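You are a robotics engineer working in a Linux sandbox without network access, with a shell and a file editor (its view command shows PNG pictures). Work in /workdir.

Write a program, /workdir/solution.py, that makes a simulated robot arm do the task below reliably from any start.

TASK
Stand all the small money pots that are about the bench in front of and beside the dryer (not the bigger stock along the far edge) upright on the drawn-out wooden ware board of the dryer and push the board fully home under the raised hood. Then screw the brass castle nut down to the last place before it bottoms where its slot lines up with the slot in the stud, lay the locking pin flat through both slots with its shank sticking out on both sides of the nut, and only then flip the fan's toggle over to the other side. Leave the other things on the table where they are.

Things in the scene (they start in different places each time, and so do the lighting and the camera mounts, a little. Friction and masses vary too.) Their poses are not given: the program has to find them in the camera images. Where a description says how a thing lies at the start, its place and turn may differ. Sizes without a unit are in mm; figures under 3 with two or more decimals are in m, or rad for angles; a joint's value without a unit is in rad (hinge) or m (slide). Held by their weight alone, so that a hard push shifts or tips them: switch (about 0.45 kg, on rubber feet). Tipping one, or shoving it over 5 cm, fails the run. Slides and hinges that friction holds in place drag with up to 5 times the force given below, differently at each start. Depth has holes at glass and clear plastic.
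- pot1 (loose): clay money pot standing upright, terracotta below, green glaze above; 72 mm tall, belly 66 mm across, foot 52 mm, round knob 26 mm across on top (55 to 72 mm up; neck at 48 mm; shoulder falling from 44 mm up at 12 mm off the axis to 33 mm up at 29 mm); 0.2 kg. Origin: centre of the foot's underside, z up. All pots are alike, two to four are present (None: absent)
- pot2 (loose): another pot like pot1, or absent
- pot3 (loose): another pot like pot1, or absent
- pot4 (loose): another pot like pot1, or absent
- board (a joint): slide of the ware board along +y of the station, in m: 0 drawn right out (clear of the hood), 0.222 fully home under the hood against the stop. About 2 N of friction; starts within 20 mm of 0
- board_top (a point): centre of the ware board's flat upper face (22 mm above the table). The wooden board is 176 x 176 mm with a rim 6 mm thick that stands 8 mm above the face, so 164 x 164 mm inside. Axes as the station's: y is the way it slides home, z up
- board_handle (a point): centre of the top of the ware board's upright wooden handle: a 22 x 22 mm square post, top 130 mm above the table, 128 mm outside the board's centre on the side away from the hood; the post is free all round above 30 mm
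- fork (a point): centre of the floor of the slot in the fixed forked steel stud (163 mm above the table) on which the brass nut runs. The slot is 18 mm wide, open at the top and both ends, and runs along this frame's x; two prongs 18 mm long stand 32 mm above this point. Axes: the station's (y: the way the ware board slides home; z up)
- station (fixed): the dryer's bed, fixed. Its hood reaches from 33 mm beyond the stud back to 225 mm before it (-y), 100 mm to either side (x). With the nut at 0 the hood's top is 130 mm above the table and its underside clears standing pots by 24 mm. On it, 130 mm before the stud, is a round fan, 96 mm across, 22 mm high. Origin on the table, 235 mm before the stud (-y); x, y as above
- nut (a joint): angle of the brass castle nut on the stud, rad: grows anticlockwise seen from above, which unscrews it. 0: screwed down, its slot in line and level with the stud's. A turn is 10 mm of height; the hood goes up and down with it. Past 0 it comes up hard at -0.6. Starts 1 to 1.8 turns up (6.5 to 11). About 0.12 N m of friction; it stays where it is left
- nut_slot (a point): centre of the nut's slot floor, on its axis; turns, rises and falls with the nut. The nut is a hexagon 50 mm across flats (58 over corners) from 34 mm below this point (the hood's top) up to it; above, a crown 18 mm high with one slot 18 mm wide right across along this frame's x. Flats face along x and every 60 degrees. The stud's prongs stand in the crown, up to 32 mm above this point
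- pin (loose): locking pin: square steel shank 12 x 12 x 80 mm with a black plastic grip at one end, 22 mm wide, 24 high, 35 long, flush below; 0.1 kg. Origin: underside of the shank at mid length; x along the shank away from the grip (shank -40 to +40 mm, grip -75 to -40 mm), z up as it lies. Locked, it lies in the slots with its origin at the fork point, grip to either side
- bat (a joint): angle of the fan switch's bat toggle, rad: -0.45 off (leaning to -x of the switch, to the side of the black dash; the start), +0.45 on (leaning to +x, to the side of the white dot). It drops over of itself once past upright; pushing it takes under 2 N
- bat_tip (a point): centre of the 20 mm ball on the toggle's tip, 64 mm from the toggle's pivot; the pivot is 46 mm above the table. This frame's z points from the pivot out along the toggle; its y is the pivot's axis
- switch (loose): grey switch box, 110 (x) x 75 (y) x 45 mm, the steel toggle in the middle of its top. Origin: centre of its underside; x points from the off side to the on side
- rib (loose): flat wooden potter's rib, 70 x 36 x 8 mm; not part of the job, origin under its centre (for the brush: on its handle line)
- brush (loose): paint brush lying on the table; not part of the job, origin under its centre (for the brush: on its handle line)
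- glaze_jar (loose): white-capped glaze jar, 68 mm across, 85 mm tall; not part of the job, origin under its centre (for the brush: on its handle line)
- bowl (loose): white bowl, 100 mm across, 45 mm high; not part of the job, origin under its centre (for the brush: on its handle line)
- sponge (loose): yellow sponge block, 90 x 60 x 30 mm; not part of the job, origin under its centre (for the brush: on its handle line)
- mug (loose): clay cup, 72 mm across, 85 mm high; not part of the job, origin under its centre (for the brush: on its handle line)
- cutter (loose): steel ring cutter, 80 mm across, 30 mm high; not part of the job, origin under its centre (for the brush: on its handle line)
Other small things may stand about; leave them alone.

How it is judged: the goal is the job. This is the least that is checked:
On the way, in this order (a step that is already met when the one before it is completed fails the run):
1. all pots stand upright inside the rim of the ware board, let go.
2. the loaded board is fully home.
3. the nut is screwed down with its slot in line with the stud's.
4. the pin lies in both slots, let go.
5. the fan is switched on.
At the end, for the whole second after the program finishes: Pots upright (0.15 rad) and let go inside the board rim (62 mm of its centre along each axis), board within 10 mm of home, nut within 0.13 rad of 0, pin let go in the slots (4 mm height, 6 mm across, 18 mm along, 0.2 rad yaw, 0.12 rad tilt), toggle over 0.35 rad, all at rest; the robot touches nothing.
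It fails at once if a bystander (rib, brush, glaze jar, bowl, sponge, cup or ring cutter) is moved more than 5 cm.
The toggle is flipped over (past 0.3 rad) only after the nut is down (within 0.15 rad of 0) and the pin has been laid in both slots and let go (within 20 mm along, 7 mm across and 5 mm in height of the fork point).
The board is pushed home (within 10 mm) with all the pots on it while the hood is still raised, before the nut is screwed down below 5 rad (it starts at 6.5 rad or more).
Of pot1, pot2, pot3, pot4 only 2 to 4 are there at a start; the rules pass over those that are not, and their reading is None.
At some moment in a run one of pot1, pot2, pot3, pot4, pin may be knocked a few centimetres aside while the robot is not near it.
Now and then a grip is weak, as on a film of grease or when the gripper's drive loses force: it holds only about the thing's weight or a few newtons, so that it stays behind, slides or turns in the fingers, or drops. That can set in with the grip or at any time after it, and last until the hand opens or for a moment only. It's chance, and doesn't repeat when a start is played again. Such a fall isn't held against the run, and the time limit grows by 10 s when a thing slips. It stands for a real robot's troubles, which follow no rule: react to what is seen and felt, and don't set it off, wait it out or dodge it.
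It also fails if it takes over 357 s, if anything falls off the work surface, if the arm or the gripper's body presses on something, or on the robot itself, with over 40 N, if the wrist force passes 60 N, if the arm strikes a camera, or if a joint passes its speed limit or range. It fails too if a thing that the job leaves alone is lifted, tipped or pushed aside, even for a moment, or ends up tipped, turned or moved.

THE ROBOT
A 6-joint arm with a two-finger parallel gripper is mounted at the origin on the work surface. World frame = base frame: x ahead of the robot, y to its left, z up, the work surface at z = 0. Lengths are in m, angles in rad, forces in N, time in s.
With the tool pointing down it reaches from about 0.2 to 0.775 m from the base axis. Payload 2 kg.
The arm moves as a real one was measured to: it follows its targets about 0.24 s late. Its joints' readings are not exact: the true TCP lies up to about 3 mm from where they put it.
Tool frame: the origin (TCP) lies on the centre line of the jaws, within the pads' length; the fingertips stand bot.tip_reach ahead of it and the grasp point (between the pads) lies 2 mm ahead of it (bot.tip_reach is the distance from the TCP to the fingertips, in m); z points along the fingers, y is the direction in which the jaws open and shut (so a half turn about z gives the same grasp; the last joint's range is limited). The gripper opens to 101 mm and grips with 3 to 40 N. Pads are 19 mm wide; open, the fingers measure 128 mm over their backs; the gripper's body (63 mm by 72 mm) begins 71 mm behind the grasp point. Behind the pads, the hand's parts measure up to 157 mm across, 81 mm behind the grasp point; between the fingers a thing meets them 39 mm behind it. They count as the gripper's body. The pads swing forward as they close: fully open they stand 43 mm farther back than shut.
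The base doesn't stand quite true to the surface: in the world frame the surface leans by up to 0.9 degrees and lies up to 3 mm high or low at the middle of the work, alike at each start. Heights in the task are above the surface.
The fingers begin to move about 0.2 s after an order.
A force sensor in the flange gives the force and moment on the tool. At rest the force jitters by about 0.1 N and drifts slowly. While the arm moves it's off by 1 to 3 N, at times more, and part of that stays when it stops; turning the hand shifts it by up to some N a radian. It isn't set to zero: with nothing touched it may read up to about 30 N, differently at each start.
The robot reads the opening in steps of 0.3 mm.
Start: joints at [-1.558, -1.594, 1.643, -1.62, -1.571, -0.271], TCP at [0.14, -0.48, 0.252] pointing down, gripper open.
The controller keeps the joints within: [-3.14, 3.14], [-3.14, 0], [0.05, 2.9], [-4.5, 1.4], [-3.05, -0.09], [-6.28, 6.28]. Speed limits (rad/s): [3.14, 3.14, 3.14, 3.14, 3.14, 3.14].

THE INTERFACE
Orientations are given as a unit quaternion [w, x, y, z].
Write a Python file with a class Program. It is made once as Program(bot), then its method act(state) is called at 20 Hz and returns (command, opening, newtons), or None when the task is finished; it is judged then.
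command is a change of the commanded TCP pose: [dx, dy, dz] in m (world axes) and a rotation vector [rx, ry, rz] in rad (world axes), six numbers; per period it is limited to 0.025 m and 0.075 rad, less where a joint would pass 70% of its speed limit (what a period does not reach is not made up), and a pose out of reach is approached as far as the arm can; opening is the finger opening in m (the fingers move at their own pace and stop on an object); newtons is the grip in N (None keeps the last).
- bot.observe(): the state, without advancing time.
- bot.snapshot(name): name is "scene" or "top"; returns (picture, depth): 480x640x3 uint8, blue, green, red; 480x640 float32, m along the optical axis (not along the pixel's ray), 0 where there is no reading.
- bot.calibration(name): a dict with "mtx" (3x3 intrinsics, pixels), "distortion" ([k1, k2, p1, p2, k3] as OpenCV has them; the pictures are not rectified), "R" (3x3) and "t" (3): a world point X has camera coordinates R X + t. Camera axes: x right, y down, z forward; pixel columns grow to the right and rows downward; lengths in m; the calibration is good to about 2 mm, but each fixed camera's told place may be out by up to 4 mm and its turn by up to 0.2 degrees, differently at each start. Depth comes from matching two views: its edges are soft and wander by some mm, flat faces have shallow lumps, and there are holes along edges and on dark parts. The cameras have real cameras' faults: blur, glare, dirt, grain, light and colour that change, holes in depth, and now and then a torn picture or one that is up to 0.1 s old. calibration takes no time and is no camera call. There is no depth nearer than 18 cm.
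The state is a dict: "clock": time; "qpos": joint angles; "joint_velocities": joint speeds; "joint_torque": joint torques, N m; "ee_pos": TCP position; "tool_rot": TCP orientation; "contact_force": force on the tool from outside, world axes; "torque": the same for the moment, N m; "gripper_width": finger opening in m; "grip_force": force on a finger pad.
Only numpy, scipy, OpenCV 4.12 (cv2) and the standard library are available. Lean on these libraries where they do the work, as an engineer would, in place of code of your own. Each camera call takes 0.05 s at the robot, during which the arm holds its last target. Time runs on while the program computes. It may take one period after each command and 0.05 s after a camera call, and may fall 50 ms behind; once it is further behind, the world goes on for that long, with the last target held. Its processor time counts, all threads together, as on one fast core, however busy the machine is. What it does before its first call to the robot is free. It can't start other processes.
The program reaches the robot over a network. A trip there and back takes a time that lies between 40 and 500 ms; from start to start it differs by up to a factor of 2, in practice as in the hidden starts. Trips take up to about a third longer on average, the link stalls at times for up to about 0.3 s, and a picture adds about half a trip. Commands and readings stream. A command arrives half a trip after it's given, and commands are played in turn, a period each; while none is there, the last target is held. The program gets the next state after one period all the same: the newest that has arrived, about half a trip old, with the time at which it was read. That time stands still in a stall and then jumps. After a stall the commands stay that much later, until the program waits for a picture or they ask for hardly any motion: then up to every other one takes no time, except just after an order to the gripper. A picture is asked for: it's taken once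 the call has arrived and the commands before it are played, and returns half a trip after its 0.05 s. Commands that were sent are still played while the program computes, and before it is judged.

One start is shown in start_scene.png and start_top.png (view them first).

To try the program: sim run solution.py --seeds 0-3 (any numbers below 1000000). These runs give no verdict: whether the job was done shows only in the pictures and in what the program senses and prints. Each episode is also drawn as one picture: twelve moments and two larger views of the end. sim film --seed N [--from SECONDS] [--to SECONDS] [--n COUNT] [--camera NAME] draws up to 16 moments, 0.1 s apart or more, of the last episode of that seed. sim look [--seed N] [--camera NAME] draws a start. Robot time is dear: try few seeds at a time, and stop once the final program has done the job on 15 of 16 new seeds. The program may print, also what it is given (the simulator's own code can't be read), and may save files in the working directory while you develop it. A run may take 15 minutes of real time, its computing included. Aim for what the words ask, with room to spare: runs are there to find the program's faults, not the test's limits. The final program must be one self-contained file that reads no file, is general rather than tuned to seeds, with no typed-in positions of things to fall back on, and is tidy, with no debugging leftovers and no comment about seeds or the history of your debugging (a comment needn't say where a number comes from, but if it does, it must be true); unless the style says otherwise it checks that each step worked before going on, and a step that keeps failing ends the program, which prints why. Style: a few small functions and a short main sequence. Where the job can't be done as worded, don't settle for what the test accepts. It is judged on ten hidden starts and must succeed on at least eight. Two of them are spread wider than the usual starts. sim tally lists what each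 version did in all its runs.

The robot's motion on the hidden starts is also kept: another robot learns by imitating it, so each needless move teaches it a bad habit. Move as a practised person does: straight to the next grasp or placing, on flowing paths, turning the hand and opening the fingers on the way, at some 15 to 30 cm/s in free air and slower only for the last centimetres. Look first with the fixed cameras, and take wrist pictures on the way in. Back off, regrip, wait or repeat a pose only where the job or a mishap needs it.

View /workdir/start_scene.png

View /workdir/start_top.png

```bash
cd /workdir; ls -la; sim --help; sim run --help; sim look --help; sim film --help; nproc; python3 -c "import matplotlib; print(matplotlib.__version__)"
```

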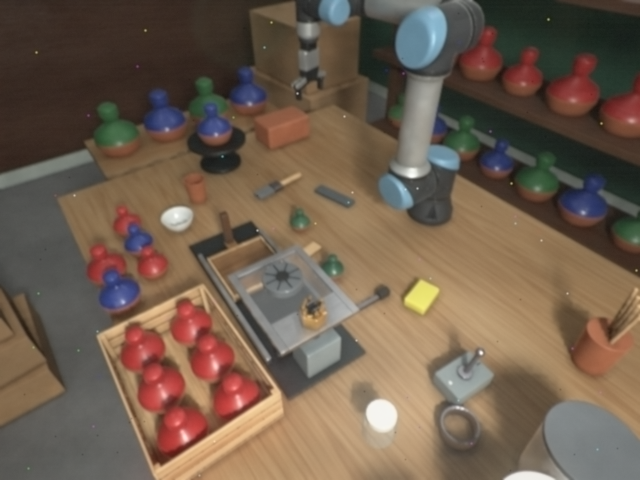

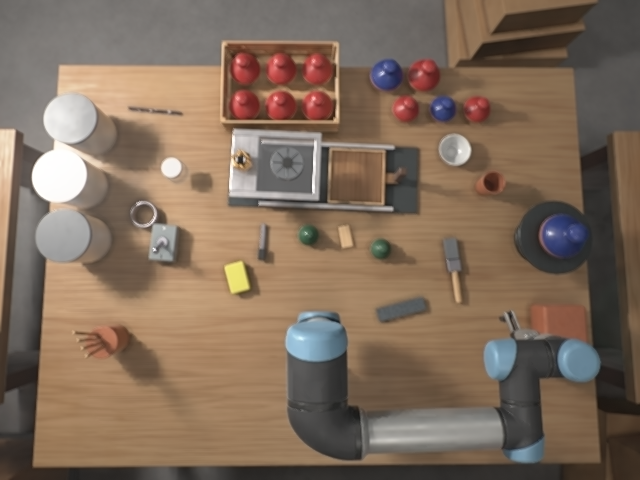

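```text
total 640
drwxr-xr-x  3 agent agent   4096 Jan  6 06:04 .
drwxr-xr-x 23 root  root    4096 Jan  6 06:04 ..
drwxr-xr-x  2 agent agent   4096 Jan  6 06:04 pics
-rw-r--r--  1 agent agent 356060 Jan  1  1970 start_scene.png
-rw-r--r--  1 agent agent 285022 Jan  1  1970 start_top.png
usage: sim [-h] {run,look,film,tally} ...

positional arguments:
  {run,look,film,tally}

options:
  -h, --help            show this help message and exit
usage: sim run [-h] [--seeds SEEDS] [--film] program

positional arguments:
  program

options:
  -h, --help     show this help message and exit
  --seeds SEEDS
  --film
usage: sim look [-h] [--seed SEED] [--camera CAMERA]

options:
  -h, --help       show this help message and exit
  --seed SEED
  --camera CAMERA
usage: sim film [-h] [--seed SEED] [--from START] [--to STOP] [--n N]
                [--camera CAMERA]

options:
  -h, --help       show this help message and exit
  --seed SEED
  --from START
  --to STOP
  --n N
  --camera CAMERA
4
Traceback (most recent call last):
  File "<string>", line 1, in <module>
    import matplotlib; print(matplotlib.__version__)
    ^^^^^^^^^^^^^^^^^
ModuleNotFoundError: No module named 'matplotlib'
```

```bash
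cd /workdir; mkdir -p data; cat > grab.py <<'E'
import numpy as np, pickle, time, os
class Program:
    def __init__(s, bot):
        s.bot=bot
        d={}
        t0=bot.observe()
        for n in ('scene','top'):
            d[n]=[bot.snapshot(n) for _ in range(3)]
            d[n+'_cal']=bot.calibration(n)
        d['state']=bot.observe()
        print(t0, d['state']['clock'], bot.tip_reach, [a for a in dir(bot) if a[0]!='_'])
        print(d['scene_cal'],d['top_cal'])
        k=len(os.listdir('/workdir/data'))
        pickle.dump(d,open('/workdir/data/g_%d.pkl'%time.time_ns(),'wb'))
    def act(s,state):
        return None
E
time sim run grab.py --seeds 0; ls -la data pics; sim look --seed 1; python3 -c "import cv2,scipy,sys;print(cv2.__version__,scipy.__version__,sys.version)"
```

```text
seed 0: ran (2.55 s)
  peaks (forces smoothed over 0.04 s; joint_speed as a share of its limit): {'wrist_N': 0.03, 'joint_speed': 0.0}
  printed:
    {'clock': 0.0, 'qpos': array([-1.558308, -1.5939  ,  1.643412, -1.6203  , -1.5708  , -0.27132 ]), 'joint_velocities': array([ 0.00037769, -0.00029481, -0.00115342, -0.00033637, -0.00106171,
           -0.00014121]), 'joint_torque': array([-2.92094473e-01, -2.10955480e+01, -2.25287616e+01, -2.41502761e+00,
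           -7.22184638e-03,  2.48946724e-03]), 'ee_pos': array([ 0.14000384, -0.47998785,  0.25198797]), 'tool_rot': array([-2.17906712e-06,  8.00004265e-01, -5.99994313e-01, -3.99482837e-06]), 'contact_force': array([  3.45169492,   6.48040142, -10.84486379]), 'torque': array([ 0.22197451, -0.01179679,  0.06426728]), 'grip_force': 0.0, 'gripper_width': 0.100786} 1.2083 0.017 ['IKError', 'calibration', 'observe', 'snapshot', 'tip_reach']
    {'mtx': array([[425.72,   0.  , 319.5 ],
           [  0.  , 425.72, 239.5 ],
           [  0.  ,   0.  ,   1.  ]]), 'distortion': array([-0.05,  0.06,  0.  ,  0.  ,  0.  ]), 'R': array([[-0.8001978 ,  0.59972409,  0.00380796],
           [ 0.41988397,  0.56475242, -0.71045912],
           [-0.42823   , -0.56690892, -0.70372817]]), 't': array([ 0.36028624, -0.1183195 ,  1.41967402])} {'mtx': array([[494.19,   0.  , 316.42],
           [  0.  , 494.19, 217.2 ],
           [  0.  ,   0.  ,   1.  ]]), 'distortion': array([0., 0., 0., 0., 0.]), 'R': array([[ 0.01247829, -0.99989662, -0.00714432],
           [-0.99083949, -0.0114038 , -0.13456244],
           [ 0.13446706,  0.00875798, -0.99087936]]), 't': array([0.00633076, 0.4747446 , 1.50342346])}
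1 run
data:
total 12612
drwxr-xr-x 2 agent agent     4096 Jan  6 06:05 .
drwxr-xr-x 4 agent agent     4096 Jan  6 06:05 ..
-rw-r--r-- 1 agent agent 12904539 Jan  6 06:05 g_1799215517704221330.pkl

pics:
total 8
drwxr-xr-x 2 agent agent 4096 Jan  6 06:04 .
drwxr-xr-x 4 agent agent 4096 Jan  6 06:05 ..
picture: /workdir/pics/look_1.png
4.12.0 1.16.1 3.13.15 (main, Aug  5 2026, 12:25:43) [GCC 15.3.0]

real	0m12.492s
user	0m0.033s
sys	0m0.015s
```

```bash
cd /workdir; mv data/g_* data/s0.pkl; sed -i '/print(/d' grab.py; for s in 1 2 3 4 5 6 7 8 9 10 11; do sim run grab.py --seeds $s | head -1; mv data/g_* data/s$s.pkl; done; ls pics
cat > v.py <<'E'
import pickle,cv2,numpy as np
for n in ('top','scene'):
  for b in range(2):
    ims=[pickle.load(open(f'data/s{i}.pkl','rb'))[n][0][0] for i in range(b*6,b*6+6)]
    cv2.imwrite(f'pics/all_{n}{b}.png',np.vstack([np.hstack(ims[:3]),np.hstack(ims[3:])]))
E
python3 v.py
```

View /workdir/pics/all_top0.png

View /workdir/pics/all_top1.png

View /workdir/pics/all_scene0.png

```text
seed 1: ran (2.69 s)
seed 2: ran (2.67 s)
seed 3: ran (2.76 s)
seed 4: ran (2.64 s)
seed 5: ran (2.66 s)
seed 6: ran (2.57 s)
seed 7: ran (2.85 s)
seed 8: ran (2.45 s)
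seed 9: ran (2.44 s)
seed 10: ran (2.7 s)
seed 11: ran (2.45 s)
look_1.png
```

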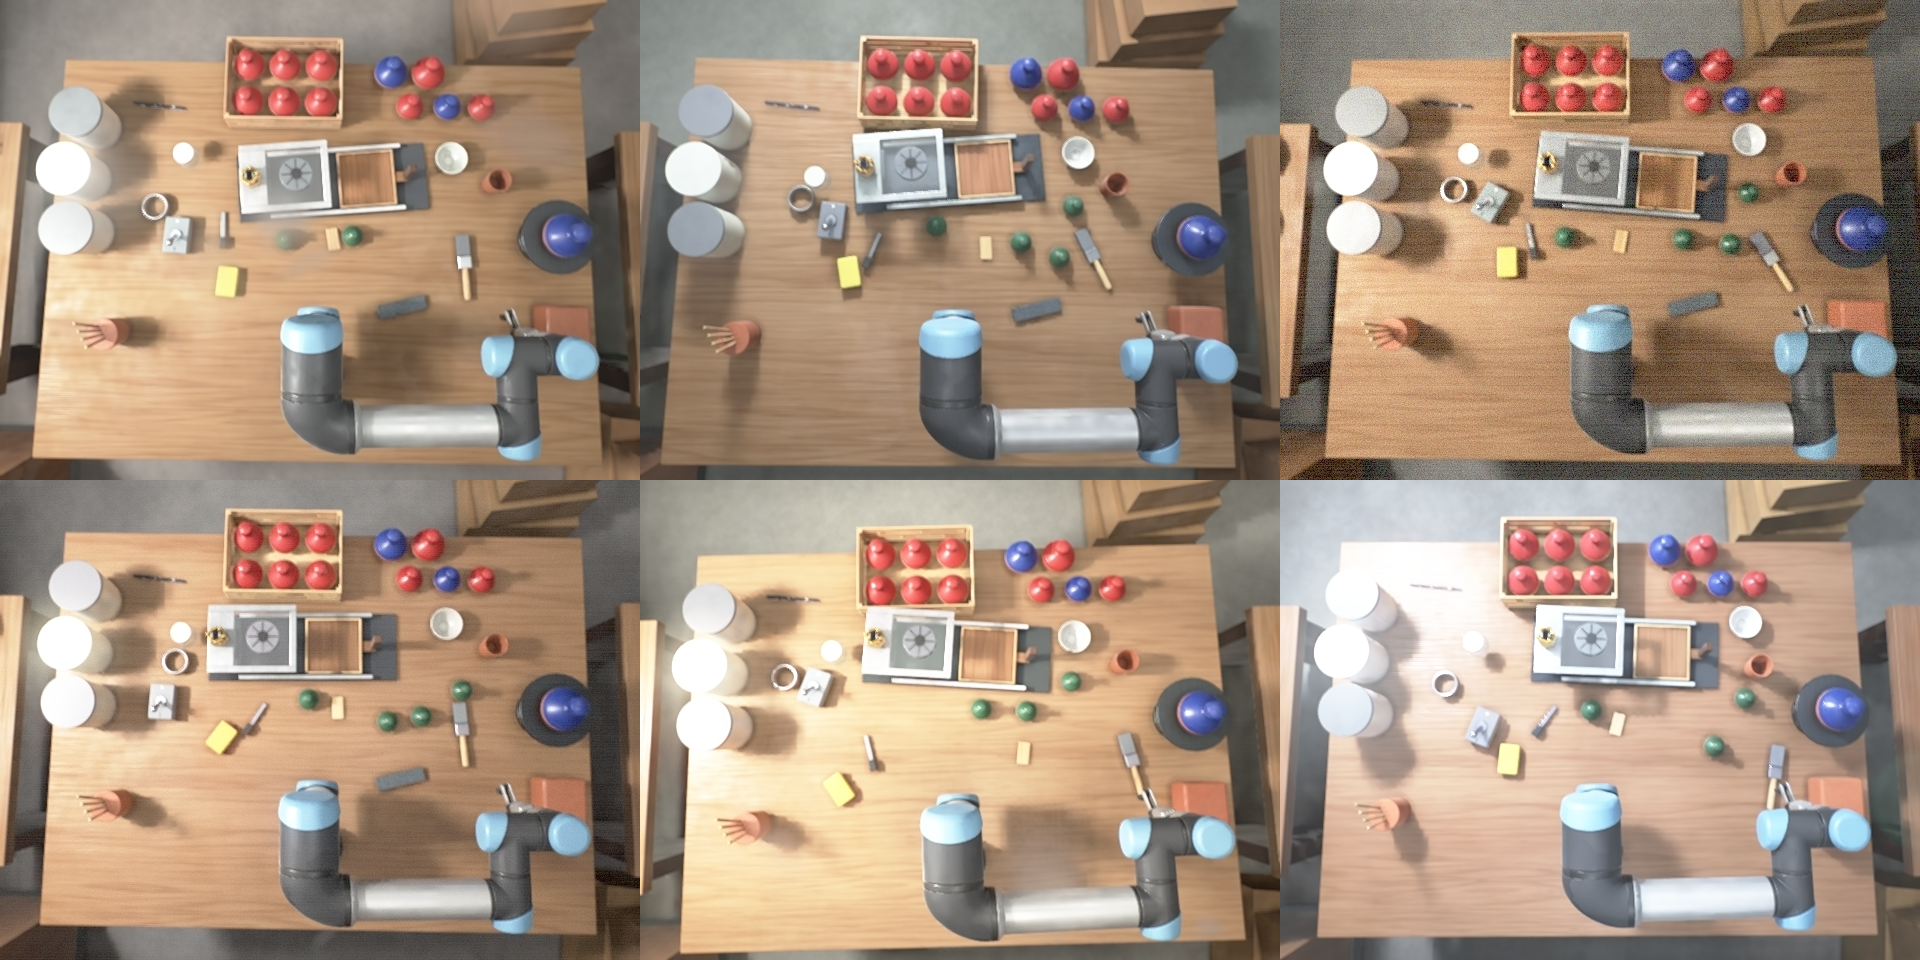

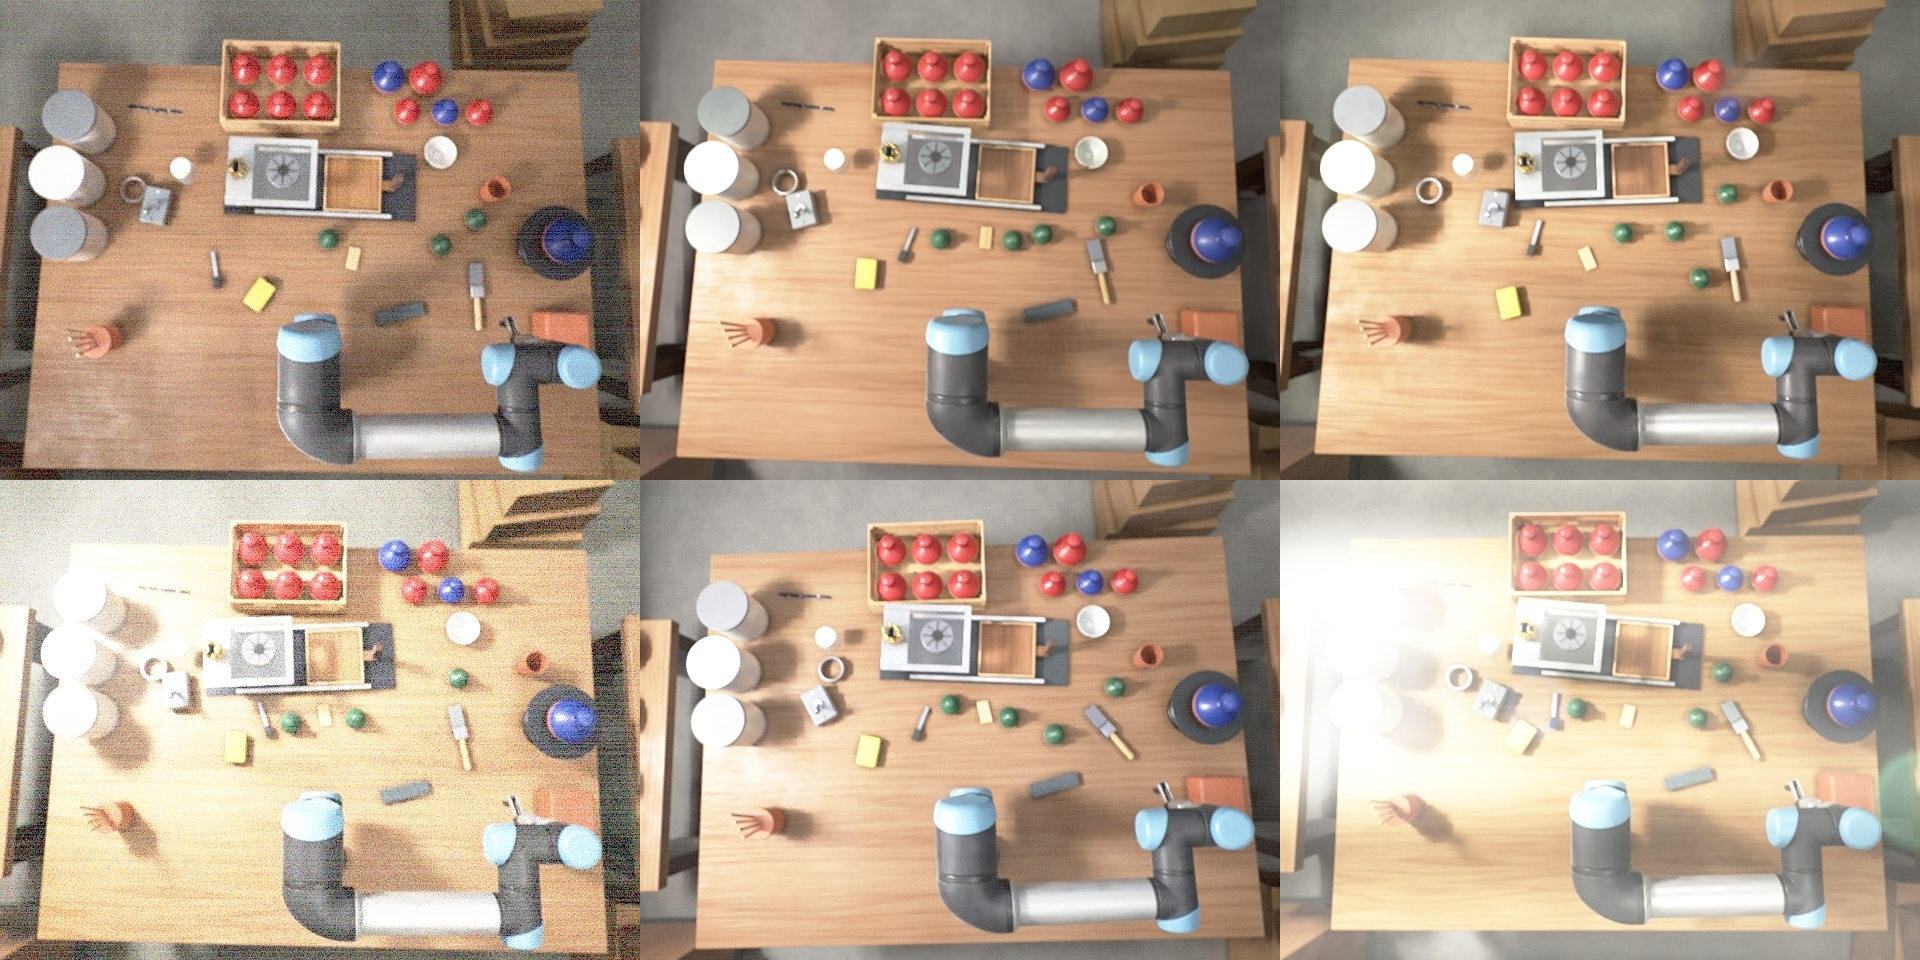

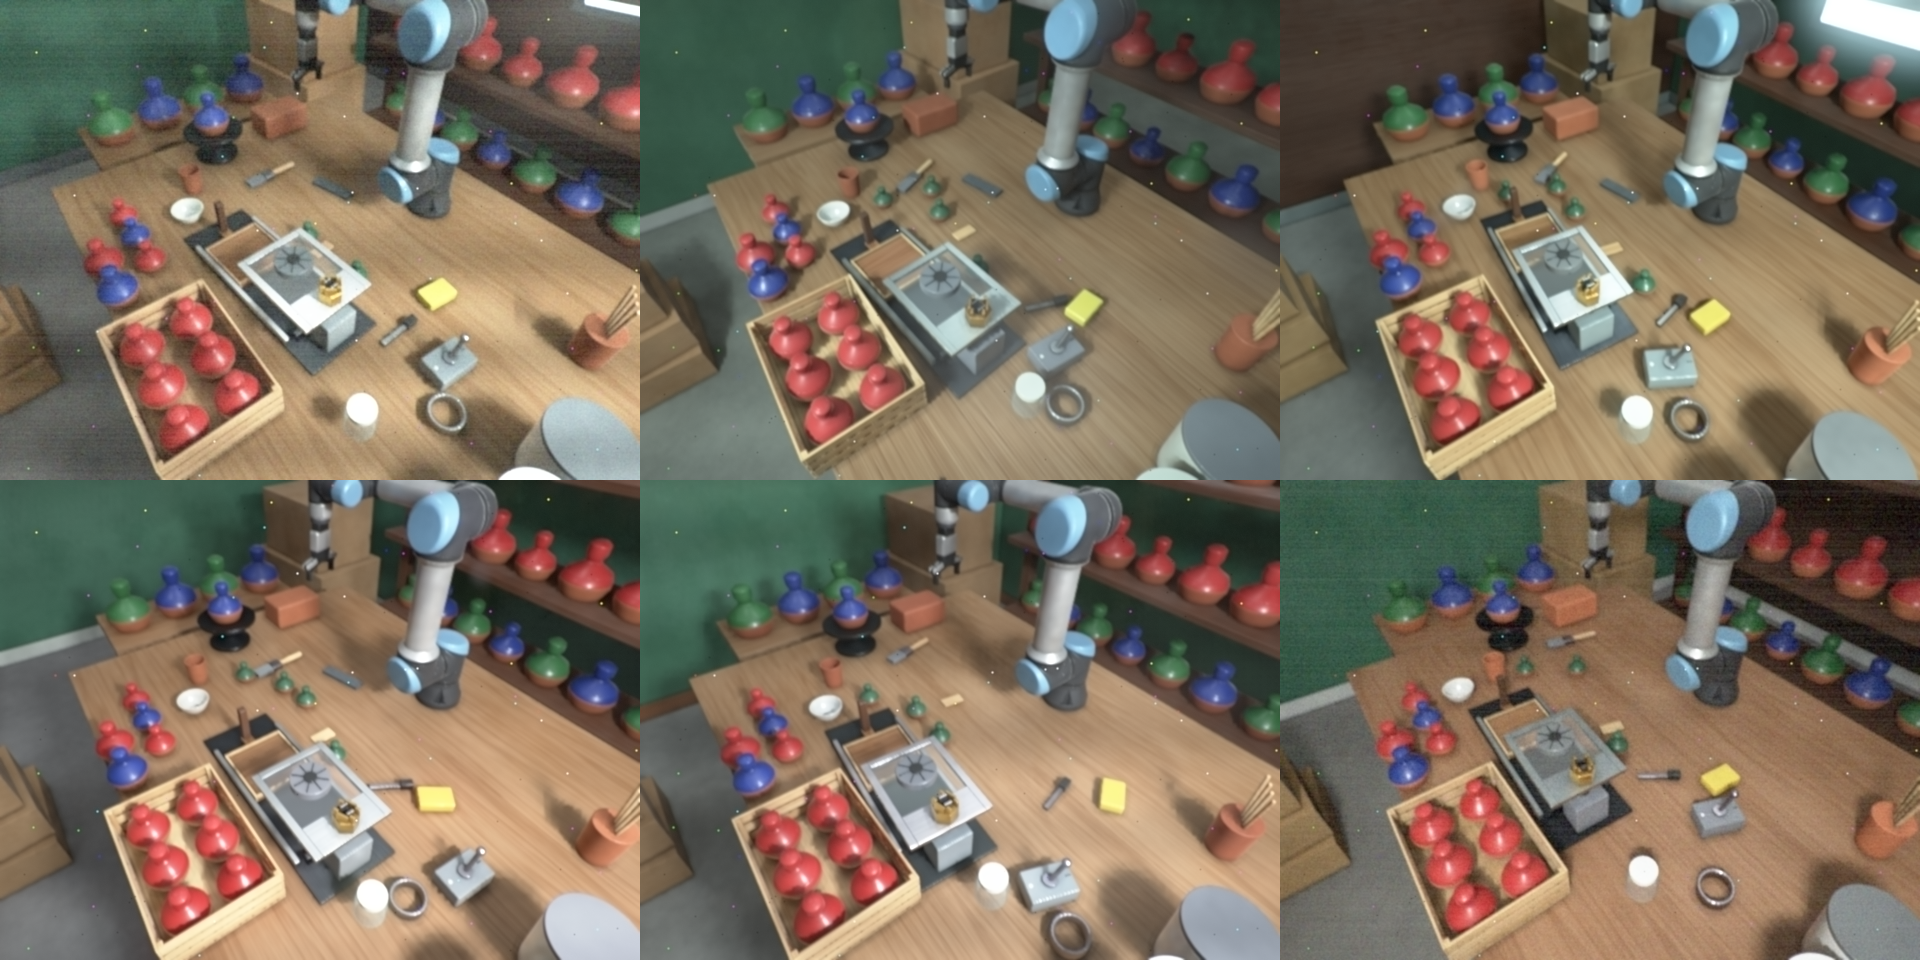

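```bash
cd /workdir; cat > u.py <<'E'
import pickle,cv2,numpy as np
def load(i): return pickle.load(open(f'data/s{i}.pkl','rb'))
def cloud(dep,c):
    v,u=np.mgrid[:480,:640]
    n=cv2.undistortPoints(np.stack([u,v],-1).reshape(-1,1,2).astype(np.float64),c['mtx'],c['distortion']).reshape(480,640,2)
    P=np.dstack([n,np.ones((480,640))])*dep[...,None]
    return (P-c['t'])@c['R']
def hcol(z,ok,lo=-0.01,hi=0.2):
    im=cv2.applyColorMap((np.clip((z-lo)/(hi-lo),0,1)*255).astype(np.uint8),cv2.COLORMAP_TURBO); im[~ok]=0; return im
E
cat > v.py <<'E'
from u import *
rows=[]
for i in (0,11):
    d=load(i)
    for n,sl in (('top',np.s_[110:330,130:530]),('scene',np.s_[200:420,150:550])):
        im,dep=d[n][0]; P=cloud(dep,d[n+'_cal'])
        rows.append(cv2.resize(np.hstack([im[sl],hcol(P[...,2],dep>0)[sl]]),None,fx=2.4,fy=2.4,interpolation=cv2.INTER_NEAREST))
    cv2.imwrite(f'pics/h{i}.png',np.vstack(rows[-2:]))
for i in range(12):
    d=load(i)
    for n in ('top','scene'):
        c=d[n+'_cal']; P=cloud(d[n][0][1],c); 
        m=(d[n][0][1]>0)&(abs(P[...,2])<0.02)&(P[...,0]>.15)&(P[...,0]<.75)&(abs(P[...,1])<.5)
        Q=P[m]
        for k in range(5):
            A=np.c_[Q[:,0]-.45,Q[:,1],np.ones(len(Q))]; p=np.linalg.lstsq(A,Q[:,2],rcond=None)[0]; r=Q[:,2]-A@p; Q=Q[abs(r)<2.5*r.std()]
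        a,b=d[n][0][1],d[n][1][1]
        print(i,n,(-c['R'].T@c['t']).round(3),(p*1000).round(1),(r.std()*1000).round(2),'temporal',(np.std((a-b)[m&(b>0)&(abs(a-b)<.02)])*1000).round(2))
E
python3 v.py
```

View /workdir/pics/h0.png

View /workdir/pics/h11.png

```text
0 top [ 2.680e-01 -1.000e-03  1.554e+00] [11.2  6.2  4.2] 5.41 temporal 5.93
0 scene [0.946 0.656 0.914] [8.7 9.  1.3] 3.17 temporal 4.34
1 top [0.27  0.019 1.537] [23.2  9.1 -4.7] 6.62 temporal 5.9
1 scene [0.929 0.676 0.916] [14.2  6.8 -0.1] 3.49 temporal 4.43
2 top [ 0.266 -0.009  1.536] [11.8  7.4  4.2] 5.14 temporal 5.84
2 scene [0.919 0.68  0.91 ] [ 7.1 10.   4. ] 3.01 temporal 4.16
3 top [ 0.295 -0.013  1.57 ] [16.1  3.9  1.8] 5.59 temporal 6.11
3 scene [0.935 0.68  0.911] [13.5  6.1  1.8] 3.43 temporal 4.6
4 top [ 0.286 -0.01   1.562] [16.8  5.9 -9. ] 5.5 temporal 5.99
4 scene [0.959 0.671 0.903] [7.7 6.7 4.9] 3.01 temporal 4.45
5 top [ 0.273 -0.002  1.569] [18.3  3.  -7.5] 5.67 temporal 5.99
5 scene [0.957 0.676 0.911] [8.7 4.  4.3] 3.01 temporal 4.19
6 top [0.266 0.003 1.534] [14.3  5.5  0.9] 5.06 temporal 5.82
6 scene [0.947 0.682 0.919] [11.3  7.2  1.9] 3.31 temporal 4.41
7 top [ 2.550e-01 -1.000e-03  1.545e+00] [15.3  6.1  7.7] 4.78 temporal 5.71
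7 scene [0.922 0.661 0.89 ] [8.6 7.  5.2] 2.93 temporal 4.21
8 top [0.269 0.013 1.57 ] [16.3  4.1  3.6] 5.38 temporal 6.07
8 scene [0.944 0.693 0.909] [14.8  2.6  6.2] 3.13 temporal 4.41
9 top [ 0.282 -0.008  1.553] [14.5  6.5  3.5] 5.32 temporal 5.88
9 scene [0.918 0.675 0.918] [11.5  9.8  4.2] 3.29 temporal 4.39
10 top [ 0.265 -0.007  1.557] [13.7  8.9  2.5] 5.25 temporal 5.93
10 scene [0.957 0.667 0.892] [14.2  7.7 -0.2] 3.21 temporal 4.47
11 top [ 0.281 -0.     1.571] [10.9  7.5  3.8] 5.7 temporal 6.07
11 scene [0.928 0.67  0.923] [8.4 5.6 5. ] 3.17 temporal 4.3
```

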